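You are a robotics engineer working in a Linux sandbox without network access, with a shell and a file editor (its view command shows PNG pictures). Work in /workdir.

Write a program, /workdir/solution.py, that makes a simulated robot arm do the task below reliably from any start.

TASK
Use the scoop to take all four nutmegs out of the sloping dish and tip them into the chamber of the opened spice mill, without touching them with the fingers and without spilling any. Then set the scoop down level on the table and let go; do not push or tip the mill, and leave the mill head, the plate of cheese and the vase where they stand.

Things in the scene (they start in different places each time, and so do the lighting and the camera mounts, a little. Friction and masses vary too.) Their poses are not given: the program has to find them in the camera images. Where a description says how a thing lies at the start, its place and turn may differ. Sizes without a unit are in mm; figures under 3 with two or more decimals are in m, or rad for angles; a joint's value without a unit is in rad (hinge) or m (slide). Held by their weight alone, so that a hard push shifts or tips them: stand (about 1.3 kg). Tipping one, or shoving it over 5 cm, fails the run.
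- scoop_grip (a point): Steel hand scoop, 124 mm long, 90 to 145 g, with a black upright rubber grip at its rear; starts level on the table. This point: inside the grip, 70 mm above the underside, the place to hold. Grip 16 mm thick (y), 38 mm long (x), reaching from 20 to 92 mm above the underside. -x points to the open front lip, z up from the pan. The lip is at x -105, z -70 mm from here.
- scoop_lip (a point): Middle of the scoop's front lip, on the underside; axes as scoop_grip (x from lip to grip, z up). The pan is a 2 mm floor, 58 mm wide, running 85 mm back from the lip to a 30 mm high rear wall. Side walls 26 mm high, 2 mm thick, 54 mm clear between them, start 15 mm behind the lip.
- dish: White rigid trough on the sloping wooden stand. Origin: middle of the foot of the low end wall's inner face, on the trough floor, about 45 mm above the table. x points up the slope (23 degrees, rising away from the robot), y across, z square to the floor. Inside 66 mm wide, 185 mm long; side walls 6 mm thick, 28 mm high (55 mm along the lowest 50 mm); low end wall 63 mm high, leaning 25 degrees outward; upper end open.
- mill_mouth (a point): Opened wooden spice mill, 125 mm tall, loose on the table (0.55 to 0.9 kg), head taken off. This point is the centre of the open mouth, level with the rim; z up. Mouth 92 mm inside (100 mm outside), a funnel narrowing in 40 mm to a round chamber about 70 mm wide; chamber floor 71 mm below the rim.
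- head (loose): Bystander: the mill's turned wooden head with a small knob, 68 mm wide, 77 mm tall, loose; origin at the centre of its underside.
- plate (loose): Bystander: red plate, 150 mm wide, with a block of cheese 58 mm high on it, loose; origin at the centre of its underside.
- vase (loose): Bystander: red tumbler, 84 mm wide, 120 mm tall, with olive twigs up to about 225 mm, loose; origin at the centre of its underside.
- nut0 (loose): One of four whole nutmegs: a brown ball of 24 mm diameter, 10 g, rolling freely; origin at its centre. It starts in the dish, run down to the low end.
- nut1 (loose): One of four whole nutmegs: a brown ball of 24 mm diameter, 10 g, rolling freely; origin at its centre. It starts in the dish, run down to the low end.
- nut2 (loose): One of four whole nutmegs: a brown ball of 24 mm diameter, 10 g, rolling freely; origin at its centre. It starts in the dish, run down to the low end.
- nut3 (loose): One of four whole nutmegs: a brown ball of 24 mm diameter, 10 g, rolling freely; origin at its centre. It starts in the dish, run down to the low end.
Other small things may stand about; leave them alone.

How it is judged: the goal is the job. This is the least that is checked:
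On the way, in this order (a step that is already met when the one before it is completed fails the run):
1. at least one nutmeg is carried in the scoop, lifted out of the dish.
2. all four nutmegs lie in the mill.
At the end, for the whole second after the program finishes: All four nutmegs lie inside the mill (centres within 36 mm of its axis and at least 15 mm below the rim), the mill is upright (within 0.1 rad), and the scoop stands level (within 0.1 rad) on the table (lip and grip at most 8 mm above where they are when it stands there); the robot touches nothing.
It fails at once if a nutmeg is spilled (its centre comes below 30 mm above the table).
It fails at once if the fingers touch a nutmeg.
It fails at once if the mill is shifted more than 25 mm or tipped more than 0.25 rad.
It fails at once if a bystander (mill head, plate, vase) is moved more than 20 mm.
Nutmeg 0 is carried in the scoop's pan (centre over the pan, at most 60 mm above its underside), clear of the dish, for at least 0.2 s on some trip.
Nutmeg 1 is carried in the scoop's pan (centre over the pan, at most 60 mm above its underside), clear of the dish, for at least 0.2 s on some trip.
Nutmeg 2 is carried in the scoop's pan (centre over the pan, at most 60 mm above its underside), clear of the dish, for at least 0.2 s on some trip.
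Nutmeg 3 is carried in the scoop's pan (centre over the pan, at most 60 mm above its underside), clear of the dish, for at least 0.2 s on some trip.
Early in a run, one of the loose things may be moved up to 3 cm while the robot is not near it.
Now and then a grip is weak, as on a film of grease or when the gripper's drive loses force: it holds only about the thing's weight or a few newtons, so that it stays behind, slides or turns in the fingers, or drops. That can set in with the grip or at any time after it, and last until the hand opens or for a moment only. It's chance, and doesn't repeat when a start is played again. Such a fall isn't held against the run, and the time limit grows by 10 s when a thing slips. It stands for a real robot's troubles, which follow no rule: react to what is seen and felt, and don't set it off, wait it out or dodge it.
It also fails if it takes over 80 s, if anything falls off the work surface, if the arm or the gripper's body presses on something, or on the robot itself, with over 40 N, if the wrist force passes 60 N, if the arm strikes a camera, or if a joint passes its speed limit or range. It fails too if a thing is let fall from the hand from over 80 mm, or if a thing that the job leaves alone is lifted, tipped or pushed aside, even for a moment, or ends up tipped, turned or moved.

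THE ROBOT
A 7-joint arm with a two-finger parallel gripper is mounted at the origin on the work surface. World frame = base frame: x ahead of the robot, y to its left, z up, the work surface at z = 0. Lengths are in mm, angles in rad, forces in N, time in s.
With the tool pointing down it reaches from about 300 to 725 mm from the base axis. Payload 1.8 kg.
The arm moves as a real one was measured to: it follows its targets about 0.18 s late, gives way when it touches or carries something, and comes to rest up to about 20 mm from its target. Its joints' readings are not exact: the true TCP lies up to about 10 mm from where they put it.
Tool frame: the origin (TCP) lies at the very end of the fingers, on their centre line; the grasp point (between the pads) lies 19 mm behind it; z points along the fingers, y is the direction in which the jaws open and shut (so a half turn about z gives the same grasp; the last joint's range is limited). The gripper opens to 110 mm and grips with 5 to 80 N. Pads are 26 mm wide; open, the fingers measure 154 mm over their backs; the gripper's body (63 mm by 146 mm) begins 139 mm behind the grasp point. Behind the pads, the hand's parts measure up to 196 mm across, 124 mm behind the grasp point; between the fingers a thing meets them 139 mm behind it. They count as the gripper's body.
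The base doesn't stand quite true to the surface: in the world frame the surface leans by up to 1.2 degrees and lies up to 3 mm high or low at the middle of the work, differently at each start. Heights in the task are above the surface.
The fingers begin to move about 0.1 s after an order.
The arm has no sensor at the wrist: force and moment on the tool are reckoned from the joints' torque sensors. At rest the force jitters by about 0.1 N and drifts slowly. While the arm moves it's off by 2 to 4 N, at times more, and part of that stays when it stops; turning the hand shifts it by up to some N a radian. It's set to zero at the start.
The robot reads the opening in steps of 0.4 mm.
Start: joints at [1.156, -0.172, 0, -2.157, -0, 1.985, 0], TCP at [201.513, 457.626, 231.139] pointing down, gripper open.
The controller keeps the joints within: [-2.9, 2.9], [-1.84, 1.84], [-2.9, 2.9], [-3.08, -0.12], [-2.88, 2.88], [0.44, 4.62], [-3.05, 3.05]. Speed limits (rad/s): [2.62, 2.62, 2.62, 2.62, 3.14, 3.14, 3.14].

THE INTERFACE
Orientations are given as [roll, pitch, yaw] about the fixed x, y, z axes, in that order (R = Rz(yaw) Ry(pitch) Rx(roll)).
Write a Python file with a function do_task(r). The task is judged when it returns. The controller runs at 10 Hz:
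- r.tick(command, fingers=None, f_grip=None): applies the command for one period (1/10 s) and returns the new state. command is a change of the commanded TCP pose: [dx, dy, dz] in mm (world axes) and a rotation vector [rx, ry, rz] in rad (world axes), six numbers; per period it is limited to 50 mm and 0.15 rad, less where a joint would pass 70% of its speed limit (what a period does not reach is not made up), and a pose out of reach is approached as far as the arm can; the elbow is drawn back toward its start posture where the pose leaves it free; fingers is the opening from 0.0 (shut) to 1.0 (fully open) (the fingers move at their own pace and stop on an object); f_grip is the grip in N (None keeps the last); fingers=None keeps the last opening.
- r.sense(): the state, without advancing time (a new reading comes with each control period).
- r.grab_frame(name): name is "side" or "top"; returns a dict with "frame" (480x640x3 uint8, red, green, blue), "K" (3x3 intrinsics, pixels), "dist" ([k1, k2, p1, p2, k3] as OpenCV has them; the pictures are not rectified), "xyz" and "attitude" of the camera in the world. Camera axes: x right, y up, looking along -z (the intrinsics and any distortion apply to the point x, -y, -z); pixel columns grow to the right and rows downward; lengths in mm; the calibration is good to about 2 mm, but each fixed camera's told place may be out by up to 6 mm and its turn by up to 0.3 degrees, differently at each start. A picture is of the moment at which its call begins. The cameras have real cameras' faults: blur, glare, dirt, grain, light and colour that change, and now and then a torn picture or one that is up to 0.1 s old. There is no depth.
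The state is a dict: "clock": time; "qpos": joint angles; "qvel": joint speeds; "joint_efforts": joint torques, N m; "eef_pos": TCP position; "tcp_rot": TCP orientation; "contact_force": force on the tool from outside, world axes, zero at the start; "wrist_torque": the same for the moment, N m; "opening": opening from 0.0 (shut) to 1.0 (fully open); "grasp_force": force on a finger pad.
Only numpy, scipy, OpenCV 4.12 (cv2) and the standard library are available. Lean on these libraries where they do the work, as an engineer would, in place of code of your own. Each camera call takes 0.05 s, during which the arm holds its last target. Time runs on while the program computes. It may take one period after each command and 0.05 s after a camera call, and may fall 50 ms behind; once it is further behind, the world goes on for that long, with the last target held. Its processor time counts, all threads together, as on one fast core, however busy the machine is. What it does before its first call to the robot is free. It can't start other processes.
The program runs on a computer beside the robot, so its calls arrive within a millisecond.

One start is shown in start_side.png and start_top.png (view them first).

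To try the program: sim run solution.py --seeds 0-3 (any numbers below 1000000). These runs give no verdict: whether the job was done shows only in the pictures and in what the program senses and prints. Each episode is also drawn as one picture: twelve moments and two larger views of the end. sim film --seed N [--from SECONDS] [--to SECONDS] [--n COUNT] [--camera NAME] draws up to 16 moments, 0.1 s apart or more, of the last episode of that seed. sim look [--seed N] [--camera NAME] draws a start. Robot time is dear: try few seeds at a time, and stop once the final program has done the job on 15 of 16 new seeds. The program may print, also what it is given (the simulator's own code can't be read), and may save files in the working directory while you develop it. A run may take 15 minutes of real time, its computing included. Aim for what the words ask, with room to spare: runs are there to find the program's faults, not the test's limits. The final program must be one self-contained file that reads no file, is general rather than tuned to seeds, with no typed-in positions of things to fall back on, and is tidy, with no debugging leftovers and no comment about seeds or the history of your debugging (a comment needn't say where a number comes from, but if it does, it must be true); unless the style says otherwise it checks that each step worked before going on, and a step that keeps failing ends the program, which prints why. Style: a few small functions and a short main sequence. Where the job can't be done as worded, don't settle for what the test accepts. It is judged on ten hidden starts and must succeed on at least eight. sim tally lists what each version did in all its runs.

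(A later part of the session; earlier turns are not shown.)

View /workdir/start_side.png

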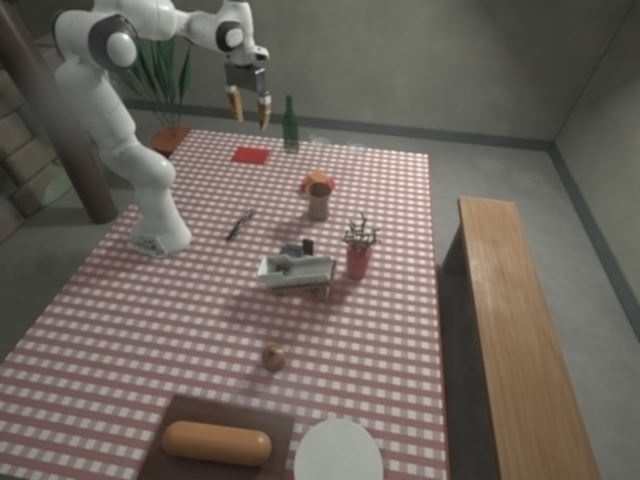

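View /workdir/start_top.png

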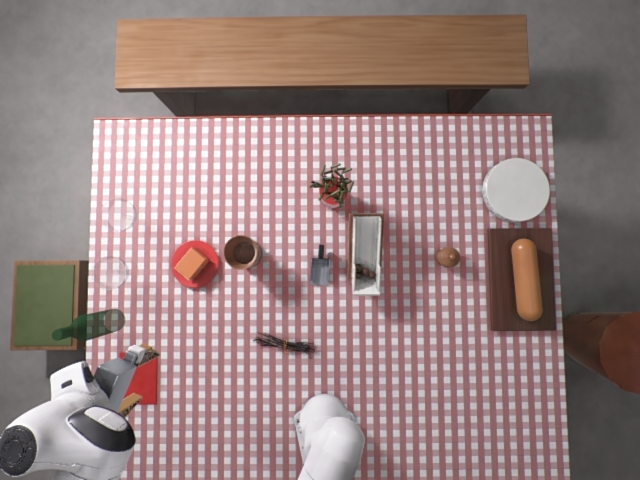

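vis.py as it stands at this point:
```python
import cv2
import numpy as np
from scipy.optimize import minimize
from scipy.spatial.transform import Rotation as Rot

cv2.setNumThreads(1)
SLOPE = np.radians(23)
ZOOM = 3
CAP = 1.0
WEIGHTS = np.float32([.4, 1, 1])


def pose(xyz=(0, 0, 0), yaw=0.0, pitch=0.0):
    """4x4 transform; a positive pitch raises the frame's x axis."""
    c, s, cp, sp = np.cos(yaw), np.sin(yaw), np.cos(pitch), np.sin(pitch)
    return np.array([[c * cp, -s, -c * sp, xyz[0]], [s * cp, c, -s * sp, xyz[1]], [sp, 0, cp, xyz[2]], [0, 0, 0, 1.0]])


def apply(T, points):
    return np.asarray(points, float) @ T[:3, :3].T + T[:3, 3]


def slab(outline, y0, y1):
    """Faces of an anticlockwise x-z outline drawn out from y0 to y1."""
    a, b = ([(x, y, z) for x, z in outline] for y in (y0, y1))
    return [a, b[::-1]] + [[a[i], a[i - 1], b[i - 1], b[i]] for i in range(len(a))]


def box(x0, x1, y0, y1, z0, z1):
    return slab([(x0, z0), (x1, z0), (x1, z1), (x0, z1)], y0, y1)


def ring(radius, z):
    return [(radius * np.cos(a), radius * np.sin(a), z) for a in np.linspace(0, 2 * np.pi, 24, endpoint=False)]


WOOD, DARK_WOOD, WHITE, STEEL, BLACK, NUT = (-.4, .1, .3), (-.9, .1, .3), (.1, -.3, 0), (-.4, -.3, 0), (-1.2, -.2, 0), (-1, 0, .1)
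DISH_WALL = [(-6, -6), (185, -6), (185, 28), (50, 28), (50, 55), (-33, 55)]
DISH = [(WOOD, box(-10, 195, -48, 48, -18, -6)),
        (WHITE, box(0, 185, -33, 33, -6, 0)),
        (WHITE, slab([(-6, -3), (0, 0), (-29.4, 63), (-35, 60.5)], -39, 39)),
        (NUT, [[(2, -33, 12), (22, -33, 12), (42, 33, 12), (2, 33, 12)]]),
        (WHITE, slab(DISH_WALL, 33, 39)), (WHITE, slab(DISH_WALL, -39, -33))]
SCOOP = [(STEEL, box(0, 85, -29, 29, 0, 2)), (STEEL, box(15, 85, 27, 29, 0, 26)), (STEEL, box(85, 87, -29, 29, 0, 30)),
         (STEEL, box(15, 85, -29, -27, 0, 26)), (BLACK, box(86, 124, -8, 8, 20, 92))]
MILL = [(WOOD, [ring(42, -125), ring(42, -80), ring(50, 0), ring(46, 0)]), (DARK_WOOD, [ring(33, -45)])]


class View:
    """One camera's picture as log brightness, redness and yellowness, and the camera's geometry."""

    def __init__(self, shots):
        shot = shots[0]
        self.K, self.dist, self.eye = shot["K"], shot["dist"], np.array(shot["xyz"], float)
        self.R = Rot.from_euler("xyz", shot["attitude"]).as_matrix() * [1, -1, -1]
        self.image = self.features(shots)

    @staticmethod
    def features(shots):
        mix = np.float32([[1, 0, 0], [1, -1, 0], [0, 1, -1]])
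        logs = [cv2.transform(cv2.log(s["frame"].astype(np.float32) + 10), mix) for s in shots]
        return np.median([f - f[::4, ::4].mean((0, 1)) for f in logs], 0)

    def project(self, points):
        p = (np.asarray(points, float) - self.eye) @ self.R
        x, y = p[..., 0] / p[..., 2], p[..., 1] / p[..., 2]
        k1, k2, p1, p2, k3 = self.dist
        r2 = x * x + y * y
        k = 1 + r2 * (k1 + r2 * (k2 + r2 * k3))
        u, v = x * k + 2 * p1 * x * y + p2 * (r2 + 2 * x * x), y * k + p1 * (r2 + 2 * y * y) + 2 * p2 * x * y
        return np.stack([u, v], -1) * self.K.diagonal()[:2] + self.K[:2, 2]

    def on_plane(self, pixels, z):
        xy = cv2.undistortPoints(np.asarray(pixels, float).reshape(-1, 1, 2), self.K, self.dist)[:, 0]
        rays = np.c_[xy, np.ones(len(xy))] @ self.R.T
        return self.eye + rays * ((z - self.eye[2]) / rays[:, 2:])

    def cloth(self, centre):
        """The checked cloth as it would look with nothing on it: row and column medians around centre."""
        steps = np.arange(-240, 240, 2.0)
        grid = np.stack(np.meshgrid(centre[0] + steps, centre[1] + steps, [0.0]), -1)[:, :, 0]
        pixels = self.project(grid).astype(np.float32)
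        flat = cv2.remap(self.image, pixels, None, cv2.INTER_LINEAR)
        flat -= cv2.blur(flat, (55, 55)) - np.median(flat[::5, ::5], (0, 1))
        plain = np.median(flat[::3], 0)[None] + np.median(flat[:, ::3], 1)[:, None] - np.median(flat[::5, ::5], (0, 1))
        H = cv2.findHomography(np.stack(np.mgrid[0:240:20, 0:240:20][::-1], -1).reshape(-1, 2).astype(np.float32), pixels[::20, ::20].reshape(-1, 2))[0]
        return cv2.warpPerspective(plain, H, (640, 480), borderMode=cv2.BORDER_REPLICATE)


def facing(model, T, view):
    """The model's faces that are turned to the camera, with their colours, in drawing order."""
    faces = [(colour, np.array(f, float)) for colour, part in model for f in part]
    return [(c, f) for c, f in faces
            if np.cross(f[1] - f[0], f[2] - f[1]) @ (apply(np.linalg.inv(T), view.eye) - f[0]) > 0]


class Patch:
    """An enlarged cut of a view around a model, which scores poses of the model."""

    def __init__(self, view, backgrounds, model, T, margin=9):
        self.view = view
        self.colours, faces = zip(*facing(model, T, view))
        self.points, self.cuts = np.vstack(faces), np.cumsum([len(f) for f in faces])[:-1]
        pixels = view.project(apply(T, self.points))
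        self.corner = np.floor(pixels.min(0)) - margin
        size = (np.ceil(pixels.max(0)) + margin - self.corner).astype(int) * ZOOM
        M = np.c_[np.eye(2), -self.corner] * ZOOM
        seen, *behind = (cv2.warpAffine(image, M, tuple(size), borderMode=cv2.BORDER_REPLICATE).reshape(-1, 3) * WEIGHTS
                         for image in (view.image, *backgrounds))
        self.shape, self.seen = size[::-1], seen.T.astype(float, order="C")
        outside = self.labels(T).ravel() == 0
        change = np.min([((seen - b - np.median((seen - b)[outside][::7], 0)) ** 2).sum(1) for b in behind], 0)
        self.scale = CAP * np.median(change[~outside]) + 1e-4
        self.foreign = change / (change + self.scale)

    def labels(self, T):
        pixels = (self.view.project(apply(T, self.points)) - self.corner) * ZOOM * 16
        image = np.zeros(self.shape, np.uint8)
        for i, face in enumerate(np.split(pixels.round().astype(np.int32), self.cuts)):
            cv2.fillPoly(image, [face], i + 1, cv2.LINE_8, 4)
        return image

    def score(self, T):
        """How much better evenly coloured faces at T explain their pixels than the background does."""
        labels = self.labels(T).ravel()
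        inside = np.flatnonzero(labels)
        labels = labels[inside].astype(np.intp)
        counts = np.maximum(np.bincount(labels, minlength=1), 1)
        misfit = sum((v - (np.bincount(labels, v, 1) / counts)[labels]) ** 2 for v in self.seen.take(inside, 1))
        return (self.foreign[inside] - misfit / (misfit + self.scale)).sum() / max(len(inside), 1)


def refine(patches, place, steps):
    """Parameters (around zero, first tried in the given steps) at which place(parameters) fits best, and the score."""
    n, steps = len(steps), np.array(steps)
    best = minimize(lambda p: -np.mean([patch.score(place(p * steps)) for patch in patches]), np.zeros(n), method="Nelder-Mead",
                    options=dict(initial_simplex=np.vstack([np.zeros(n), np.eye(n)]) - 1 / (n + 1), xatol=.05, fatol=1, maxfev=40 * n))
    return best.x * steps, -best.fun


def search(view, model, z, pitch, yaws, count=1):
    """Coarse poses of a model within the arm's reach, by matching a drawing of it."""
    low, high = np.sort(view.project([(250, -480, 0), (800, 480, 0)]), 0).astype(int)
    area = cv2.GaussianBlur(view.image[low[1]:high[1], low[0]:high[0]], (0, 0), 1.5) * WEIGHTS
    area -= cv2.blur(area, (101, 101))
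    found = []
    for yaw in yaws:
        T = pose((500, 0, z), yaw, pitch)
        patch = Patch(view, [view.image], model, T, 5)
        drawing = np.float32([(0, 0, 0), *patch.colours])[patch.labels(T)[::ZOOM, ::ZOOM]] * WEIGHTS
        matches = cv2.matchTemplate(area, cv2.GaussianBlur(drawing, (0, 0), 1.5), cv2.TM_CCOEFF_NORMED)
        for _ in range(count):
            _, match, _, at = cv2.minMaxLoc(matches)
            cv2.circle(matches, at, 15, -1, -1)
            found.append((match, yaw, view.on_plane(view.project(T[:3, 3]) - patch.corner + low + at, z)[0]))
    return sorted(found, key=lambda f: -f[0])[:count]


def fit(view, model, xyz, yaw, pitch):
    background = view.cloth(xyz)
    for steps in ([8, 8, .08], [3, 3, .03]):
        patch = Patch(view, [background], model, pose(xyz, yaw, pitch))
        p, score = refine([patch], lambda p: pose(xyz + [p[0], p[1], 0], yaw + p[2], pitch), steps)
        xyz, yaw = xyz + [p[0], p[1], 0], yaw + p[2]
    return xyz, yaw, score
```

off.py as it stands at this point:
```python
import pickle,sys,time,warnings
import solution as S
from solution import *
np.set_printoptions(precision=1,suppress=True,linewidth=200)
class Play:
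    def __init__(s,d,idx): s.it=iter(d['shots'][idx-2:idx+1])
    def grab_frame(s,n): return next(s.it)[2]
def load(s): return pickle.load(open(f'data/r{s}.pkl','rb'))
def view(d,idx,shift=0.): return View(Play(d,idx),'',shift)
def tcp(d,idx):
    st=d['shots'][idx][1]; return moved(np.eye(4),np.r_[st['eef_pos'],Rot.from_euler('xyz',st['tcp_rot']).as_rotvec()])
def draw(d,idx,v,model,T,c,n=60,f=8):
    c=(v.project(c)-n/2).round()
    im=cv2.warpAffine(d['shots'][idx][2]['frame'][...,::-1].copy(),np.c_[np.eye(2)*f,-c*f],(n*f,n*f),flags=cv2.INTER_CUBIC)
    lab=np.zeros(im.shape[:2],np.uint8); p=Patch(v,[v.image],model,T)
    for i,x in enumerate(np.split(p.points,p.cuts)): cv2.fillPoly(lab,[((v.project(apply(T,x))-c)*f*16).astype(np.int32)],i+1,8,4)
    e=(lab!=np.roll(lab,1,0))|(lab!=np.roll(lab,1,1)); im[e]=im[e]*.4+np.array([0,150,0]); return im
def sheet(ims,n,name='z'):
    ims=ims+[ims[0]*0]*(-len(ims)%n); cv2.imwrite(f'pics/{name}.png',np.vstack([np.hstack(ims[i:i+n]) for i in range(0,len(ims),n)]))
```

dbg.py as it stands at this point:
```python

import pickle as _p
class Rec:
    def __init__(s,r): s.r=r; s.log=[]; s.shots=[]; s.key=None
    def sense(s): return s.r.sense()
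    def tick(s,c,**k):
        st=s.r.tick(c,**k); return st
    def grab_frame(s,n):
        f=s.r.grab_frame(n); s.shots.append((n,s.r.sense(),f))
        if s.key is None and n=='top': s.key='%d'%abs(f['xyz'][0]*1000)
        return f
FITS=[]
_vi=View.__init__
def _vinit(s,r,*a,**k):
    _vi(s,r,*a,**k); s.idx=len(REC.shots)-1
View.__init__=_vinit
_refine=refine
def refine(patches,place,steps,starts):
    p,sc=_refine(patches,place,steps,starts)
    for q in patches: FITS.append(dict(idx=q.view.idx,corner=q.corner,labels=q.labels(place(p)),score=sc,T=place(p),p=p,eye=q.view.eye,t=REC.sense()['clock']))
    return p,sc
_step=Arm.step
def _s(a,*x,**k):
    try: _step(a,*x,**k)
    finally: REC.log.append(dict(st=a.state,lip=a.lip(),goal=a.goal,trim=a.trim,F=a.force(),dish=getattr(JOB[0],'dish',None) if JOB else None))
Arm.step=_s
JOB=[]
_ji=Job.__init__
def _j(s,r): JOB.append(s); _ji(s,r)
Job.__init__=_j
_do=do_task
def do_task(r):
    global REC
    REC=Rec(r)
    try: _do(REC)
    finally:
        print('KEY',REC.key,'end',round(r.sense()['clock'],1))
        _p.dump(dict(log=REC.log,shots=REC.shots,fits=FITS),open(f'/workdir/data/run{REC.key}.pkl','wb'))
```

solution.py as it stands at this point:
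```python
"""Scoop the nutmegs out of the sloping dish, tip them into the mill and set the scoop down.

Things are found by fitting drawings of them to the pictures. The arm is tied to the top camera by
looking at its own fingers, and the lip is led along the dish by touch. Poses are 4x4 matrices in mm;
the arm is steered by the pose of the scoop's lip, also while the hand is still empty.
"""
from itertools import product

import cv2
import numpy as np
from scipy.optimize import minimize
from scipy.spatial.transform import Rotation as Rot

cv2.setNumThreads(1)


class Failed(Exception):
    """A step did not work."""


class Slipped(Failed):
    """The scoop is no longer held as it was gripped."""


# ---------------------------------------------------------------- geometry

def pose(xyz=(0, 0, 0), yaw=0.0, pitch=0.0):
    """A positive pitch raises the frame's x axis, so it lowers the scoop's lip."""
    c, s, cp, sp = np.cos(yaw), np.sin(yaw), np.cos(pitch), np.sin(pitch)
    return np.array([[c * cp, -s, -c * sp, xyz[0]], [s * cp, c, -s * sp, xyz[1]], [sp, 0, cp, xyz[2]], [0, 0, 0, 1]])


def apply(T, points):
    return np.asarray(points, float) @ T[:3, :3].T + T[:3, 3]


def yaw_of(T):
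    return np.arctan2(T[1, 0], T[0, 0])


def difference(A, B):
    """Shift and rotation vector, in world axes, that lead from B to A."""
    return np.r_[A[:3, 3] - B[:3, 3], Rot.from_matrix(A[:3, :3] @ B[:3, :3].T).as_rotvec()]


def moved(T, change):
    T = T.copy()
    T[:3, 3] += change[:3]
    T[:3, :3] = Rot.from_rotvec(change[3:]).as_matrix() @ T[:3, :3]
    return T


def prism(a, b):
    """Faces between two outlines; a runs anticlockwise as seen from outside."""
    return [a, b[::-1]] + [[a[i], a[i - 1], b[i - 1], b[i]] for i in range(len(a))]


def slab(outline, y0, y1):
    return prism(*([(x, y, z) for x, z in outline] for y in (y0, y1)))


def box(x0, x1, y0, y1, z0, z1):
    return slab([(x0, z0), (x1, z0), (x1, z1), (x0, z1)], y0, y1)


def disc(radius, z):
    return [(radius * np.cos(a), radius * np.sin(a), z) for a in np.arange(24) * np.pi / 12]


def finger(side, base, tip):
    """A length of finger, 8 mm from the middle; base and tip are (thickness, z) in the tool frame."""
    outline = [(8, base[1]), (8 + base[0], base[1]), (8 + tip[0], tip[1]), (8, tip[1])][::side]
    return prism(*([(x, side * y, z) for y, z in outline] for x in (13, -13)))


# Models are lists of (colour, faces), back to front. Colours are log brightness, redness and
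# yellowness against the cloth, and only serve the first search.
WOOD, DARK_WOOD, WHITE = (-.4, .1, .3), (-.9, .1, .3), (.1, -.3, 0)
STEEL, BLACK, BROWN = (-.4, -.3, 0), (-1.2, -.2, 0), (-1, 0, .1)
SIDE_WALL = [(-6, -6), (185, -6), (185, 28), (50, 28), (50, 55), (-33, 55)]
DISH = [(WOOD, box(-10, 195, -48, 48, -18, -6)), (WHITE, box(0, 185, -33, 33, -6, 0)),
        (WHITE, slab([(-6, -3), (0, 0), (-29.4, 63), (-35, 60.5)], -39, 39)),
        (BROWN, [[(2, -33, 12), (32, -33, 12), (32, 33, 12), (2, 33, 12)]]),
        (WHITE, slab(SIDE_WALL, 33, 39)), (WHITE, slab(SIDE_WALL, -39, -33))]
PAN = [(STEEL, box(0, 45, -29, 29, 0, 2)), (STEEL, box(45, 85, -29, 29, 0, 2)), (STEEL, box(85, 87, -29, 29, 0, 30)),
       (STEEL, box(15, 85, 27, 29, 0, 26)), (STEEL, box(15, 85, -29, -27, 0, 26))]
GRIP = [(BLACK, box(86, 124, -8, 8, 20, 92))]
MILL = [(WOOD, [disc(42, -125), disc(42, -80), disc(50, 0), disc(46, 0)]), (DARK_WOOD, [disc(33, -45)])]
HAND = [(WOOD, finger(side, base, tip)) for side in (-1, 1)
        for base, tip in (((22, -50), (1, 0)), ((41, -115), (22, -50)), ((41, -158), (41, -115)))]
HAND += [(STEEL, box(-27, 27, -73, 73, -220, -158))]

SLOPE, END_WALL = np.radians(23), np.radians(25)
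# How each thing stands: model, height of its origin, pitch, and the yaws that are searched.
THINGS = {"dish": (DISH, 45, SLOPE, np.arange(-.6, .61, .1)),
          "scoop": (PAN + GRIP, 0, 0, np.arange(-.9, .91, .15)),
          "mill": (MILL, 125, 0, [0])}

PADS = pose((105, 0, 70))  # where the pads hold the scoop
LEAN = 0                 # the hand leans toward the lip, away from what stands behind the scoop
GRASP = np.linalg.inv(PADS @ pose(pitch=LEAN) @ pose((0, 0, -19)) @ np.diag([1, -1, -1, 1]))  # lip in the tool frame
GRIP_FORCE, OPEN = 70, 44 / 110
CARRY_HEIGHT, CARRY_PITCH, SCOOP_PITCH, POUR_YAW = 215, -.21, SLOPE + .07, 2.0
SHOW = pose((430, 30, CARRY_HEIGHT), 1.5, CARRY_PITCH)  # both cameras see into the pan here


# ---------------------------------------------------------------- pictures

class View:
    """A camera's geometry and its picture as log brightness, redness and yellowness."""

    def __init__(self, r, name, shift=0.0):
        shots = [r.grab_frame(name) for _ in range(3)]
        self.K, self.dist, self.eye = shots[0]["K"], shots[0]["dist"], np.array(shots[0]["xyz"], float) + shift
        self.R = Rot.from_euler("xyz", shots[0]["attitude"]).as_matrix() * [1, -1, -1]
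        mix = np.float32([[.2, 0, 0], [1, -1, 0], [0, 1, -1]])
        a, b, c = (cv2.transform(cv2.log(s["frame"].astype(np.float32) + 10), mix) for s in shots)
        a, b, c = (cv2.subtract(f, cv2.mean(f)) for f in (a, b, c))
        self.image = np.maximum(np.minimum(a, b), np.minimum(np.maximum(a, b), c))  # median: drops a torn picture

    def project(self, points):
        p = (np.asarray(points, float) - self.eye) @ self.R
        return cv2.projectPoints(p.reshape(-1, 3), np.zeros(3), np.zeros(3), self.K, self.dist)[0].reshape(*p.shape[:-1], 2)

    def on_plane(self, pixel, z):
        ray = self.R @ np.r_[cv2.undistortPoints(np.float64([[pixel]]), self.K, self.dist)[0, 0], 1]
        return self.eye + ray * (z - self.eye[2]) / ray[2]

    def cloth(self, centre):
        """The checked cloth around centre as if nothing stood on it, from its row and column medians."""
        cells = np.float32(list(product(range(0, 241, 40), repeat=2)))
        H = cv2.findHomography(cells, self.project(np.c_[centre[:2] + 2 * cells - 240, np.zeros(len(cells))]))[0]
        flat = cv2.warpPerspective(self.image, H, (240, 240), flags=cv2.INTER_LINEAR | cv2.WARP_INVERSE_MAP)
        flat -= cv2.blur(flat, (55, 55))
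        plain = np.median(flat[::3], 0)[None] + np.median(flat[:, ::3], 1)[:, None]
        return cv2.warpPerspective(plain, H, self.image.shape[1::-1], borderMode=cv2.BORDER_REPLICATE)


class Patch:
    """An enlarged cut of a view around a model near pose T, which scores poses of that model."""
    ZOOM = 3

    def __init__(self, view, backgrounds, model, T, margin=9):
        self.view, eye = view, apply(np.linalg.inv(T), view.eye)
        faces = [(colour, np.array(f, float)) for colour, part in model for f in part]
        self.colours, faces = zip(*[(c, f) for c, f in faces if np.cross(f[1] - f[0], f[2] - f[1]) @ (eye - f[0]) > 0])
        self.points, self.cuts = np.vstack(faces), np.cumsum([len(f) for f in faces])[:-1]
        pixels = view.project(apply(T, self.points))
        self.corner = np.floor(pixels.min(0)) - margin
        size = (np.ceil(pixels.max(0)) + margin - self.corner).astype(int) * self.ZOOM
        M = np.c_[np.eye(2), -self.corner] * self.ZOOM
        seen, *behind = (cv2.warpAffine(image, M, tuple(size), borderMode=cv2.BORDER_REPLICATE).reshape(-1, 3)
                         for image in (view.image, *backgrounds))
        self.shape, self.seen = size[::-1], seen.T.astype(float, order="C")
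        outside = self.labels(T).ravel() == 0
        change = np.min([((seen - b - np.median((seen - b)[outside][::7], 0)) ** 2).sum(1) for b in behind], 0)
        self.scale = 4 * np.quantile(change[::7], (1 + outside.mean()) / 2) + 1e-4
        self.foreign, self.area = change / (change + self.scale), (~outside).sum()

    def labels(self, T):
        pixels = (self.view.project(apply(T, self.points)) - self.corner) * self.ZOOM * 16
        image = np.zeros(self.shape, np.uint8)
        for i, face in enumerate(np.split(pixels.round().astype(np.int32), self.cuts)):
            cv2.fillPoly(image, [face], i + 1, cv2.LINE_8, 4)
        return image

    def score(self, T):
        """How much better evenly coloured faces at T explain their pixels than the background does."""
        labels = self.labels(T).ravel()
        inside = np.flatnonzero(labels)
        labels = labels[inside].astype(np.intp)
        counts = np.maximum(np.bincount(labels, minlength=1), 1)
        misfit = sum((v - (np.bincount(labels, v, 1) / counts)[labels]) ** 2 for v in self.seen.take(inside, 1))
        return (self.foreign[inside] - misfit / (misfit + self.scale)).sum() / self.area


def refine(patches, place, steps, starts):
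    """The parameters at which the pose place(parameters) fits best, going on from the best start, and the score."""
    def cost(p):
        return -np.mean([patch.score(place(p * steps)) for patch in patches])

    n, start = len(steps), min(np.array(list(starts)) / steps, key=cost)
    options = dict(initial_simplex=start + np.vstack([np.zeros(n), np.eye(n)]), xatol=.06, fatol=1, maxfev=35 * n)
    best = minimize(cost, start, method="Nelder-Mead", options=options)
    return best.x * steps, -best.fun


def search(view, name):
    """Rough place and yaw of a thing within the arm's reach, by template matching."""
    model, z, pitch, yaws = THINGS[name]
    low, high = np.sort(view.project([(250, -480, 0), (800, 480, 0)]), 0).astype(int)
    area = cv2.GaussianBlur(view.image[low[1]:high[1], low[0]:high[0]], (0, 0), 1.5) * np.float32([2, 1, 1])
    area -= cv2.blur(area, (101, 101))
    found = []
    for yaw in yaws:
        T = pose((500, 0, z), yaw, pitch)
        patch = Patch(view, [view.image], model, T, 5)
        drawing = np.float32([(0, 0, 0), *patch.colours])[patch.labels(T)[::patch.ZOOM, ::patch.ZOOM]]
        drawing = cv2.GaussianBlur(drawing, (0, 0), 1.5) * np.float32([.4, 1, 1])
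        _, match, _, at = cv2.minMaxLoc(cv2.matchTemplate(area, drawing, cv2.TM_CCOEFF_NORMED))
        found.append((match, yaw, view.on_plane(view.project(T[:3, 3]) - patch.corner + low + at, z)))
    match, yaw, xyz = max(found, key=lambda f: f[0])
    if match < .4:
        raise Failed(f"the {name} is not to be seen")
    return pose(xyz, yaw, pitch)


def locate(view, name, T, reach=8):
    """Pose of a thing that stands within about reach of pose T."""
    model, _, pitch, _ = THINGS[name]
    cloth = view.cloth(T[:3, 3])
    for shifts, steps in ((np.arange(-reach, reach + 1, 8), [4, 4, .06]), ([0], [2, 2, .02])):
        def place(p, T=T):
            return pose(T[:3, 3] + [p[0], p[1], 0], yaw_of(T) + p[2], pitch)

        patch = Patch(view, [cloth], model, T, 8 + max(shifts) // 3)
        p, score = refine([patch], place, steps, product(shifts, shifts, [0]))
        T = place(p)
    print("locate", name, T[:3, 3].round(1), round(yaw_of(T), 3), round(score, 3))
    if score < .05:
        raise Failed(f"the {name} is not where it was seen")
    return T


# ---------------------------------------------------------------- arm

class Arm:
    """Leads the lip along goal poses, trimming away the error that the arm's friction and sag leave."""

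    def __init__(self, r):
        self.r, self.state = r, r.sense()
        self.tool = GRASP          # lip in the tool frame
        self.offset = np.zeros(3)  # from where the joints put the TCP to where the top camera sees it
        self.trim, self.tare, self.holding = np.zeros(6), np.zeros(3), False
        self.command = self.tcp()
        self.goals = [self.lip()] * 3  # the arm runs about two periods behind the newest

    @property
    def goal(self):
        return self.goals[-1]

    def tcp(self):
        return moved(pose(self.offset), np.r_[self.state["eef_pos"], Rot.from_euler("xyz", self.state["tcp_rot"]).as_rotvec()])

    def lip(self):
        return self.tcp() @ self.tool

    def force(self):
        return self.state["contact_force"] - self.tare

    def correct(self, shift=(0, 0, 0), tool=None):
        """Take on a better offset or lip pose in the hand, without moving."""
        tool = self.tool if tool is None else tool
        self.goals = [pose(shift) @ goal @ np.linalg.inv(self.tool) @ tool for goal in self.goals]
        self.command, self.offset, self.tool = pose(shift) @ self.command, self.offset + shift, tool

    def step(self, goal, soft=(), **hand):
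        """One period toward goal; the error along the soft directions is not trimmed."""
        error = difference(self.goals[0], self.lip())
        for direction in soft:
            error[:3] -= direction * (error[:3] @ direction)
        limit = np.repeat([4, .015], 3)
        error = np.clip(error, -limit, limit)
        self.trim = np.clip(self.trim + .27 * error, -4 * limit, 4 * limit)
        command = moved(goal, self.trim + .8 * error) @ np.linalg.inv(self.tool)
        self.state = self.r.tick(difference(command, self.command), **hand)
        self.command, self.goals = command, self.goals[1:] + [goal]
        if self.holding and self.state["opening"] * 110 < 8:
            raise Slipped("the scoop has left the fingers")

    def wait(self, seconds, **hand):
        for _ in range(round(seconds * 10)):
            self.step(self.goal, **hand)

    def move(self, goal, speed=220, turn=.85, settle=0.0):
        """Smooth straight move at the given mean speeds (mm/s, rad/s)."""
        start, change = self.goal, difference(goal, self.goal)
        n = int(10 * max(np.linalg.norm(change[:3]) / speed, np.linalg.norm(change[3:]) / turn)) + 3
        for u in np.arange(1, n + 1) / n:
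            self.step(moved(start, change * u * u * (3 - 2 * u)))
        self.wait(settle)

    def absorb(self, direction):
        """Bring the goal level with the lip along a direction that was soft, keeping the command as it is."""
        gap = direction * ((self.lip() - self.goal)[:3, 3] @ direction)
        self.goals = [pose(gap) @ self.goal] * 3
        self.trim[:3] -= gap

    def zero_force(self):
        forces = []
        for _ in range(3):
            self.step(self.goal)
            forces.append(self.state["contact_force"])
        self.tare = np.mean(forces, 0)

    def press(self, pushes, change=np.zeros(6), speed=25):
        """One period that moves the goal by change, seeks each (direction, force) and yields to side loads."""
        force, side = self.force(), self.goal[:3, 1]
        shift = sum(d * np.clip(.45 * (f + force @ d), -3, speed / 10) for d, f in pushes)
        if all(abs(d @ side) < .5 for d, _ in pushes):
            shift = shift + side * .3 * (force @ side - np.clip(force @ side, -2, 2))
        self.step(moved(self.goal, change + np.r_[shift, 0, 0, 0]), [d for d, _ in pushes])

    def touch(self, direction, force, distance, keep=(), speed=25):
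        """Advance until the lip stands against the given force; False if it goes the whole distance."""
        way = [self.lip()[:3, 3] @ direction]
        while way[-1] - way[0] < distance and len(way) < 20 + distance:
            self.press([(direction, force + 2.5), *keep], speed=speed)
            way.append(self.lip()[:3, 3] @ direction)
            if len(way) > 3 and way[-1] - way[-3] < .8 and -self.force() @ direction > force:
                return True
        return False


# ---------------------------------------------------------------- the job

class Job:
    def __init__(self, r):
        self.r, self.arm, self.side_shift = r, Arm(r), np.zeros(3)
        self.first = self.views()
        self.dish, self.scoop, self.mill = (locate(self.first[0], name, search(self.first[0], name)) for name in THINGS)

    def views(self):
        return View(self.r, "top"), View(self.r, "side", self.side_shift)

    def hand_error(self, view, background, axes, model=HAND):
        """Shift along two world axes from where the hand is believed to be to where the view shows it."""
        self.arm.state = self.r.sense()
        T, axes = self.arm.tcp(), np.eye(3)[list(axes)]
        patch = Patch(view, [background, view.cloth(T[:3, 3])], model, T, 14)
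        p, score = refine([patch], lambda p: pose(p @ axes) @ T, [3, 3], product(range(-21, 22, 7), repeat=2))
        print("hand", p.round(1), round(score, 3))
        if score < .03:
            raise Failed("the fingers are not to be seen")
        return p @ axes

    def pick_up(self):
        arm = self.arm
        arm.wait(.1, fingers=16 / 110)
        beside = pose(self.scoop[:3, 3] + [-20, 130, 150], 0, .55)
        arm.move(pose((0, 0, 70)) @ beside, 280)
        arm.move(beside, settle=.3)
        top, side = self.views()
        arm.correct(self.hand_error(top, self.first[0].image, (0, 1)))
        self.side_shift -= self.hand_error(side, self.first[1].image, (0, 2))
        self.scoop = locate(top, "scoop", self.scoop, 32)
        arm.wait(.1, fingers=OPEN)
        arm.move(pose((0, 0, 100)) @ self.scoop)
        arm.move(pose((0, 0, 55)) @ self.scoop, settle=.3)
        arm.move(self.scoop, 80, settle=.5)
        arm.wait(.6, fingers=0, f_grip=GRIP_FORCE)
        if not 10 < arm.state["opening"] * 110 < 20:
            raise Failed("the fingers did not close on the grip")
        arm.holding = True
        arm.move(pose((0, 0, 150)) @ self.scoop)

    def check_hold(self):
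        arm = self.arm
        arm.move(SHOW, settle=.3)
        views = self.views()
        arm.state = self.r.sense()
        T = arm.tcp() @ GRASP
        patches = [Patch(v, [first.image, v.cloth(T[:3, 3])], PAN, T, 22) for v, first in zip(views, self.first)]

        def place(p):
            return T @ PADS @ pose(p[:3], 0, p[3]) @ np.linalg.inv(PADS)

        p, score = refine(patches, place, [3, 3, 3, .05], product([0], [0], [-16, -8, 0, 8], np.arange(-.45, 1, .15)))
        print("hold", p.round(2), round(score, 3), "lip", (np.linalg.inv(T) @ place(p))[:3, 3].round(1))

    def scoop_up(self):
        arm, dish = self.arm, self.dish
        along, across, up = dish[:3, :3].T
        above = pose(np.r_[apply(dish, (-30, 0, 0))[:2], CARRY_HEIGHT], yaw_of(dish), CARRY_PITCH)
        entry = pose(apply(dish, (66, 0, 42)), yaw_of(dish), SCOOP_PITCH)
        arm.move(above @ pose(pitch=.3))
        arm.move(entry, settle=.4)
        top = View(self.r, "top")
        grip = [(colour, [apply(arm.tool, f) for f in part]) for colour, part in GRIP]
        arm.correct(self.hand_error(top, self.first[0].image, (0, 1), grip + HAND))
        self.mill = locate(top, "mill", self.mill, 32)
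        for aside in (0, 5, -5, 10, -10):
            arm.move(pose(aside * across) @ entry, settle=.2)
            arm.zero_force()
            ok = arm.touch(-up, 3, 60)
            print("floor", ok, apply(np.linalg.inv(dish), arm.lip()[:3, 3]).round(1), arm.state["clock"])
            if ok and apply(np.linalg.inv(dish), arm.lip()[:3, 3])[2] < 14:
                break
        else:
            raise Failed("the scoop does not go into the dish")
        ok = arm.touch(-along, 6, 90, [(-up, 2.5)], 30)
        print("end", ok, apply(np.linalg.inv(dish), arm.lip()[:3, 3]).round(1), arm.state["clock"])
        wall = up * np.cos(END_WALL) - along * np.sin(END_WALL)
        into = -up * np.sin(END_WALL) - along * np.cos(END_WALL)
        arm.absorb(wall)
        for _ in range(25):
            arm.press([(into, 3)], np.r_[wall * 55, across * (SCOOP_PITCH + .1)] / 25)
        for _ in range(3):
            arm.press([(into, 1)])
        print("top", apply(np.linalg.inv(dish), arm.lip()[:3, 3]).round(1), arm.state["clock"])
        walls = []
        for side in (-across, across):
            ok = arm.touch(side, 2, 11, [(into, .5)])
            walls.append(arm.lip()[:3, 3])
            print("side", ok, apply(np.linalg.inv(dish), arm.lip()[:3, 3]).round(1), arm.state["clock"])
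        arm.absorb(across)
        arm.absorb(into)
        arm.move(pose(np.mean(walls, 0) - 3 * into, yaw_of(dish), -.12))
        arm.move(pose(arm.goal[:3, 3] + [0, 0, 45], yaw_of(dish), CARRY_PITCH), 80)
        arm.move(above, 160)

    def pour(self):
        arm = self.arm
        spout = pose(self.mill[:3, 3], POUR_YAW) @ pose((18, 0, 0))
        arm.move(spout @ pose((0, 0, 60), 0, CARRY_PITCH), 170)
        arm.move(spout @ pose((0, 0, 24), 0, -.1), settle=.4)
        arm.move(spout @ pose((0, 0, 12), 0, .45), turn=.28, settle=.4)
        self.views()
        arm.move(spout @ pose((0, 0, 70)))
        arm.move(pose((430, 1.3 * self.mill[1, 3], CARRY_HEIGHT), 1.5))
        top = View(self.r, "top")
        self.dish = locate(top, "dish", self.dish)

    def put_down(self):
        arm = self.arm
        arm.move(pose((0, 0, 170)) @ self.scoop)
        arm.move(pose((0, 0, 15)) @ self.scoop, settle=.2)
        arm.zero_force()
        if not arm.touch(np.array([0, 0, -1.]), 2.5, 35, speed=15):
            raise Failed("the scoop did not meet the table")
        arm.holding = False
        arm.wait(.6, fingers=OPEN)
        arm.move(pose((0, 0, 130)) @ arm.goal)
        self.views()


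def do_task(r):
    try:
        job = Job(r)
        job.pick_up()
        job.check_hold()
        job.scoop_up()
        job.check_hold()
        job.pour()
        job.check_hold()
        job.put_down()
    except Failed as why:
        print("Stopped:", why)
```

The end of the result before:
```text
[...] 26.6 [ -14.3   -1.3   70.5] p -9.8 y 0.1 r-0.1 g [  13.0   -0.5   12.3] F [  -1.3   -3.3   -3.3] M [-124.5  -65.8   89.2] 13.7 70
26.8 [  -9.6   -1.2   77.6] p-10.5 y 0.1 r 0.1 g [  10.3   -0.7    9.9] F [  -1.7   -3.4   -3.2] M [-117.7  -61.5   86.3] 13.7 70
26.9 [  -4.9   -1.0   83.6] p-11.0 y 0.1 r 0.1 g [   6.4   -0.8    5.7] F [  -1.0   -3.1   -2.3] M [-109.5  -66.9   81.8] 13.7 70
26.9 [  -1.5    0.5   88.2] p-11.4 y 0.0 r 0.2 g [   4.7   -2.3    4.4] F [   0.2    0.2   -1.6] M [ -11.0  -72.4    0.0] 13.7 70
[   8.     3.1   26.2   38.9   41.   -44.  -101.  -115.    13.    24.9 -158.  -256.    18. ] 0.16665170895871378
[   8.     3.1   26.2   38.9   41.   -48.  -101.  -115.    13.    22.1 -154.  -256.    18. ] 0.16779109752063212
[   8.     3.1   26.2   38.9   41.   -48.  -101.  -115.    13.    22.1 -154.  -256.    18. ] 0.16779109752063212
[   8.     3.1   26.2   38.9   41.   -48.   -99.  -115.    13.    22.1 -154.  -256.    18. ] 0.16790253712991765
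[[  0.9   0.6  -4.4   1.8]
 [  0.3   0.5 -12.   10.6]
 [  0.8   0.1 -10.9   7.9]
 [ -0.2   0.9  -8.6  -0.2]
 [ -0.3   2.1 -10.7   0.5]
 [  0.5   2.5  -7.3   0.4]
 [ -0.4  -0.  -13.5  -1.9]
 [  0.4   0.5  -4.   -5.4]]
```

```bash
cd /workdir; python3 - <<'E'
s=open('solution.py').read()
a=s.index('def finger(');b=s.index('# Models are lists')
s=s[:a]+'''def finger(side, inner, base, tip):
    """A length of finger closed on the grip; base and tip are (y of its back, z) in the tool frame."""
    outline = [(inner, base[1]), base, tip, (inner, tip[1])][::side]
    return prism(*([(x, side * y, z) for y, z in outline] for x in (13, -13)))


'''+s[b:]
a=s.index('HAND = [');b=s.index('SLOPE, END_WALL')
s=s[:a]+'''HAND = [(WOOD, finger(side, *length)) for side in (-1, 1) for length in
        ((8, (34, -48), (11, 0)), (8, (49, -115), (34, -48)), (18, (49, -158), (49, -115)))]
HAND += [(STEEL, box(-25, 25, -50, 50, -220, -158))]

'''+s[b:]
a=s.index('class Patch');b=s.index('def refine')
s=s[:a]+'''def facing(model, T, view):
    """Colours and corners of the faces that a model at T turns to the camera."""
    eye = apply(np.linalg.inv(T), view.eye)
    faces = [(colour, np.array(face, float)) for colour, part in model for face in part]
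    return zip(*[(colour, f) for colour, f in faces if np.cross(f[1] - f[0], f[2] - f[1]) @ (eye - f[0]) > 0])


class Patch:
    """An enlarged cut of a view around a model near pose T, which scores poses of that model.

    With a hand pose given, the pixels that the hand covers are left out.
    """
    ZOOM = 3

    def __init__(self, view, backgrounds, model, T, margin=9, hand=None):
        self.view = view
        self.colours, self.faces = facing(model, T, view)
        pixels = view.project(apply(T, np.vstack(self.faces)))
        self.corner = np.floor(pixels.min(0)) - margin
        size = (np.ceil(pixels.max(0)) + margin - self.corner).astype(int) * self.ZOOM
        M = np.c_[np.eye(2), -self.corner] * self.ZOOM
        seen, *behind = (cv2.warpAffine(image, M, tuple(size), borderMode=cv2.BORDER_REPLICATE).reshape(-1, 3)
                         for image in (view.image, *backgrounds))
        self.shape, self.seen = size[::-1], seen.T.astype(float, order="C")
        self.free = np.ones(len(seen), bool)
        if hand is not None:
            self.free = self.labels(hand, list(facing(HAND, hand, view))[1]).ravel() == 0
        inside = self.labels(T).ravel()[self.free] > 0
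        change = [(seen - b)[self.free] for b in behind]
        change = np.min([((c - np.median(c[~inside][::7], 0)) ** 2).sum(1) for c in change], 0)
        self.scale, self.area = 4 * np.quantile(change[::7], 1 - inside.mean() / 2) + 1e-4, max(inside.sum(), 1)
        self.foreign = np.zeros(len(seen))
        self.foreign[self.free] = change / (change + self.scale)

    def labels(self, T, faces=None):
        faces = faces or self.faces
        pixels = (self.view.project(apply(T, np.vstack(faces))) - self.corner) * self.ZOOM * 16
        pixels, image, start = pixels.round().astype(np.int32), np.zeros(self.shape, np.uint8), 0
        for label, face in enumerate(faces, 1):
            cv2.fillPoly(image, [pixels[start:start + len(face)]], label, cv2.LINE_8, 4)
            start += len(face)
        return image

    def score(self, T):
        """How much better evenly coloured faces at T explain their pixels than the background does."""
        labels = self.labels(T).ravel()
        inside = np.flatnonzero((labels > 0) & self.free)
        labels = labels[inside].astype(np.intp)
        counts = np.maximum(np.bincount(labels, minlength=1), 1)
        misfit = sum((v - (np.bincount(labels, v, 1) / counts)[labels]) ** 2 for v in self.seen.take(inside, 1))
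        return (self.foreign[inside] - misfit / (misfit + self.scale)).sum() / self.area


'''+s[b:]
s=s.replace('''def refine(patches, place, steps, starts):
    """The parameters at which the pose place(parameters) fits best, going on from the best start, and the score."""
    def cost(p):
        return -np.mean([patch.score(place(p * steps)) for patch in patches])
''','''def refine(patches, place, steps, starts, spread=np.inf):
    """The parameters at which the pose place(parameters) fits best, and the score.

    The search goes on from the best of starts; parameters beyond their spread are held unlikely.
    """
    def cost(p):
        return .002 * np.sum((p * steps / spread) ** 2) - np.mean([patch.score(place(p * steps)) for patch in patches])
''')
open('solution.py','w').write(s)
s=open('off.py').read()
s=s.replace("np.split(p.points,p.cuts)","p.faces");open('off.py','w').write(s)
s=open('dbg.py').read()
s=s.replace("steps,starts)","*a,**k)");open('dbg.py','w').write(s)
E
cat > o3.py <<'E'
from off import *
ims=[]
np.set_printoptions(precision=2)
for s in (1,2,3,4,5,7,8):
    d=load(s); first=[view(d,2).image,view(d,5).image]
    F=[f for f in d['fits'] if len(f['p'])==4]
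    off=np.r_[[f for f in d['fits'] if f['idx']==8 and len(f['p'])==2][0]['p'],0]
    for ft,fs in zip(F[::2],F[1::2]):
        V=[view(d,ft['idx']),view(d,fs['idx'])];V[1].eye=fs['eye']
        H=pose(off)@tcp(d,fs['idx']);T=H@GRASP
        place=lambda p:T@PADS@pose(p[:3],p[4],p[3])@np.linalg.inv(PADS)
        line=f'{s}'
        for model in (PAN,PAN+GRIP):
          t=time.time()
          P=[Patch(v,[b,v.cloth(T[:3,3])],model,T,20,H) for v,b in zip(V,first)]
          p,sc=refine(P,place,[3,3,3,.05,.02],product([-12,0,12],[0],[-16,-8,0,8],np.arange(-.45,1,.15),[0]),[5,4,10,.3,.04])
          line+=f' | {p} {sc:.3f} {time.time()-t:.2f}'
        print(line)
        for v,f in zip(V,(ft,fs)): ims.append(draw(d,f['idx'],v,model,place(p),apply(T,(60,0,20)),60,4))
sheet(ims,8)
E
OMP_NUM_THREADS=1 python3 o3.py
```

View /workdir/pics/z.png

```text
1 | [ 1.43 -0.04  1.44  0.04  0.01] 0.151 0.39 | [ 1.12 -0.11  7.67  0.08  0.01] 0.173 0.45
1 | [1.83 3.03 4.98 0.08 0.  ] 0.124 0.45 | [ 3.15  1.94  1.26  0.05 -0.  ] 0.144 0.45
1 | [ 0.19  0.56  1.72  0.04 -0.  ] 0.150 0.35 | [ 1.08  0.73  0.69  0.04 -0.01] 0.168 0.42
2 | [0.2  0.02 8.94 0.1  0.01] 0.145 0.45 | [ 0.23 -0.63 11.07  0.1   0.01] 0.164 0.44
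3 | [-1.39 -0.57  0.98 -0.01  0.01] 0.146 0.36 | [-2.12 -0.84  2.95 -0.01  0.  ] 0.145 0.45
3 | [-1.05  2.07 -2.13 -0.02  0.01] 0.122 0.37 | [ 0.93  0.18 -4.97 -0.13 -0.01] 0.144 0.41
3 | [-1.58  1.28  0.08 -0.02  0.01] 0.148 0.42 | [-1.21 -0.41  3.49 -0.02 -0.01] 0.143 0.44
4 | [2.9  1.96 6.49 0.2  0.02] 0.134 0.31 | [7.2  1.03 8.73 0.13 0.01] 0.143 0.47
4 | [ 0.63  0.78  4.52 -0.09  0.01] 0.117 0.31 | [ 1.1   1.02  3.03 -0.09  0.03] 0.130 0.41
4 | [ 3.11  3.5   8.37  0.27 -0.  ] 0.129 0.40 | [ 7.62  2.26 13.28  0.18 -0.02] 0.132 0.41
5 | [-4.2   4.54 -7.83 -0.12 -0.02] 0.122 0.42 | [-8.55  3.34 -6.49 -0.1  -0.03] 0.138 0.35
7 | [ 2.68  0.02  0.4  -0.    0.  ] 0.129 0.37 | [ 1.39  0.22  0.96 -0.02  0.  ] 0.152 0.38
7 | [ 4.14 -1.    1.93  0.03  0.  ] 0.116 0.30 | [ 2.9  -0.54 -0.1  -0.01  0.  ] 0.148 0.32
7 | [ 2.34 -1.71  2.82 -0.06  0.01] 0.141 0.34 | [ 0.46 -1.31  8.59 -0.01  0.01] 0.162 0.39
8 | [ 2.34 -0.92 10.43  0.21  0.02] 0.137 0.48 | [ 2.4  -1.18 11.41  0.19  0.02] 0.162 0.54
8 | [ 1.75  1.12 -0.91  0.1   0.01] 0.096 0.55 | [ 2.53 -0.19 -2.15  0.1   0.  ] 0.128 0.49
8 | [3.69 1.53 2.01 0.16 0.01] 0.142 0.38 | [ 2.58 -0.22  9.92  0.19 -0.01] 0.157 0.53
```

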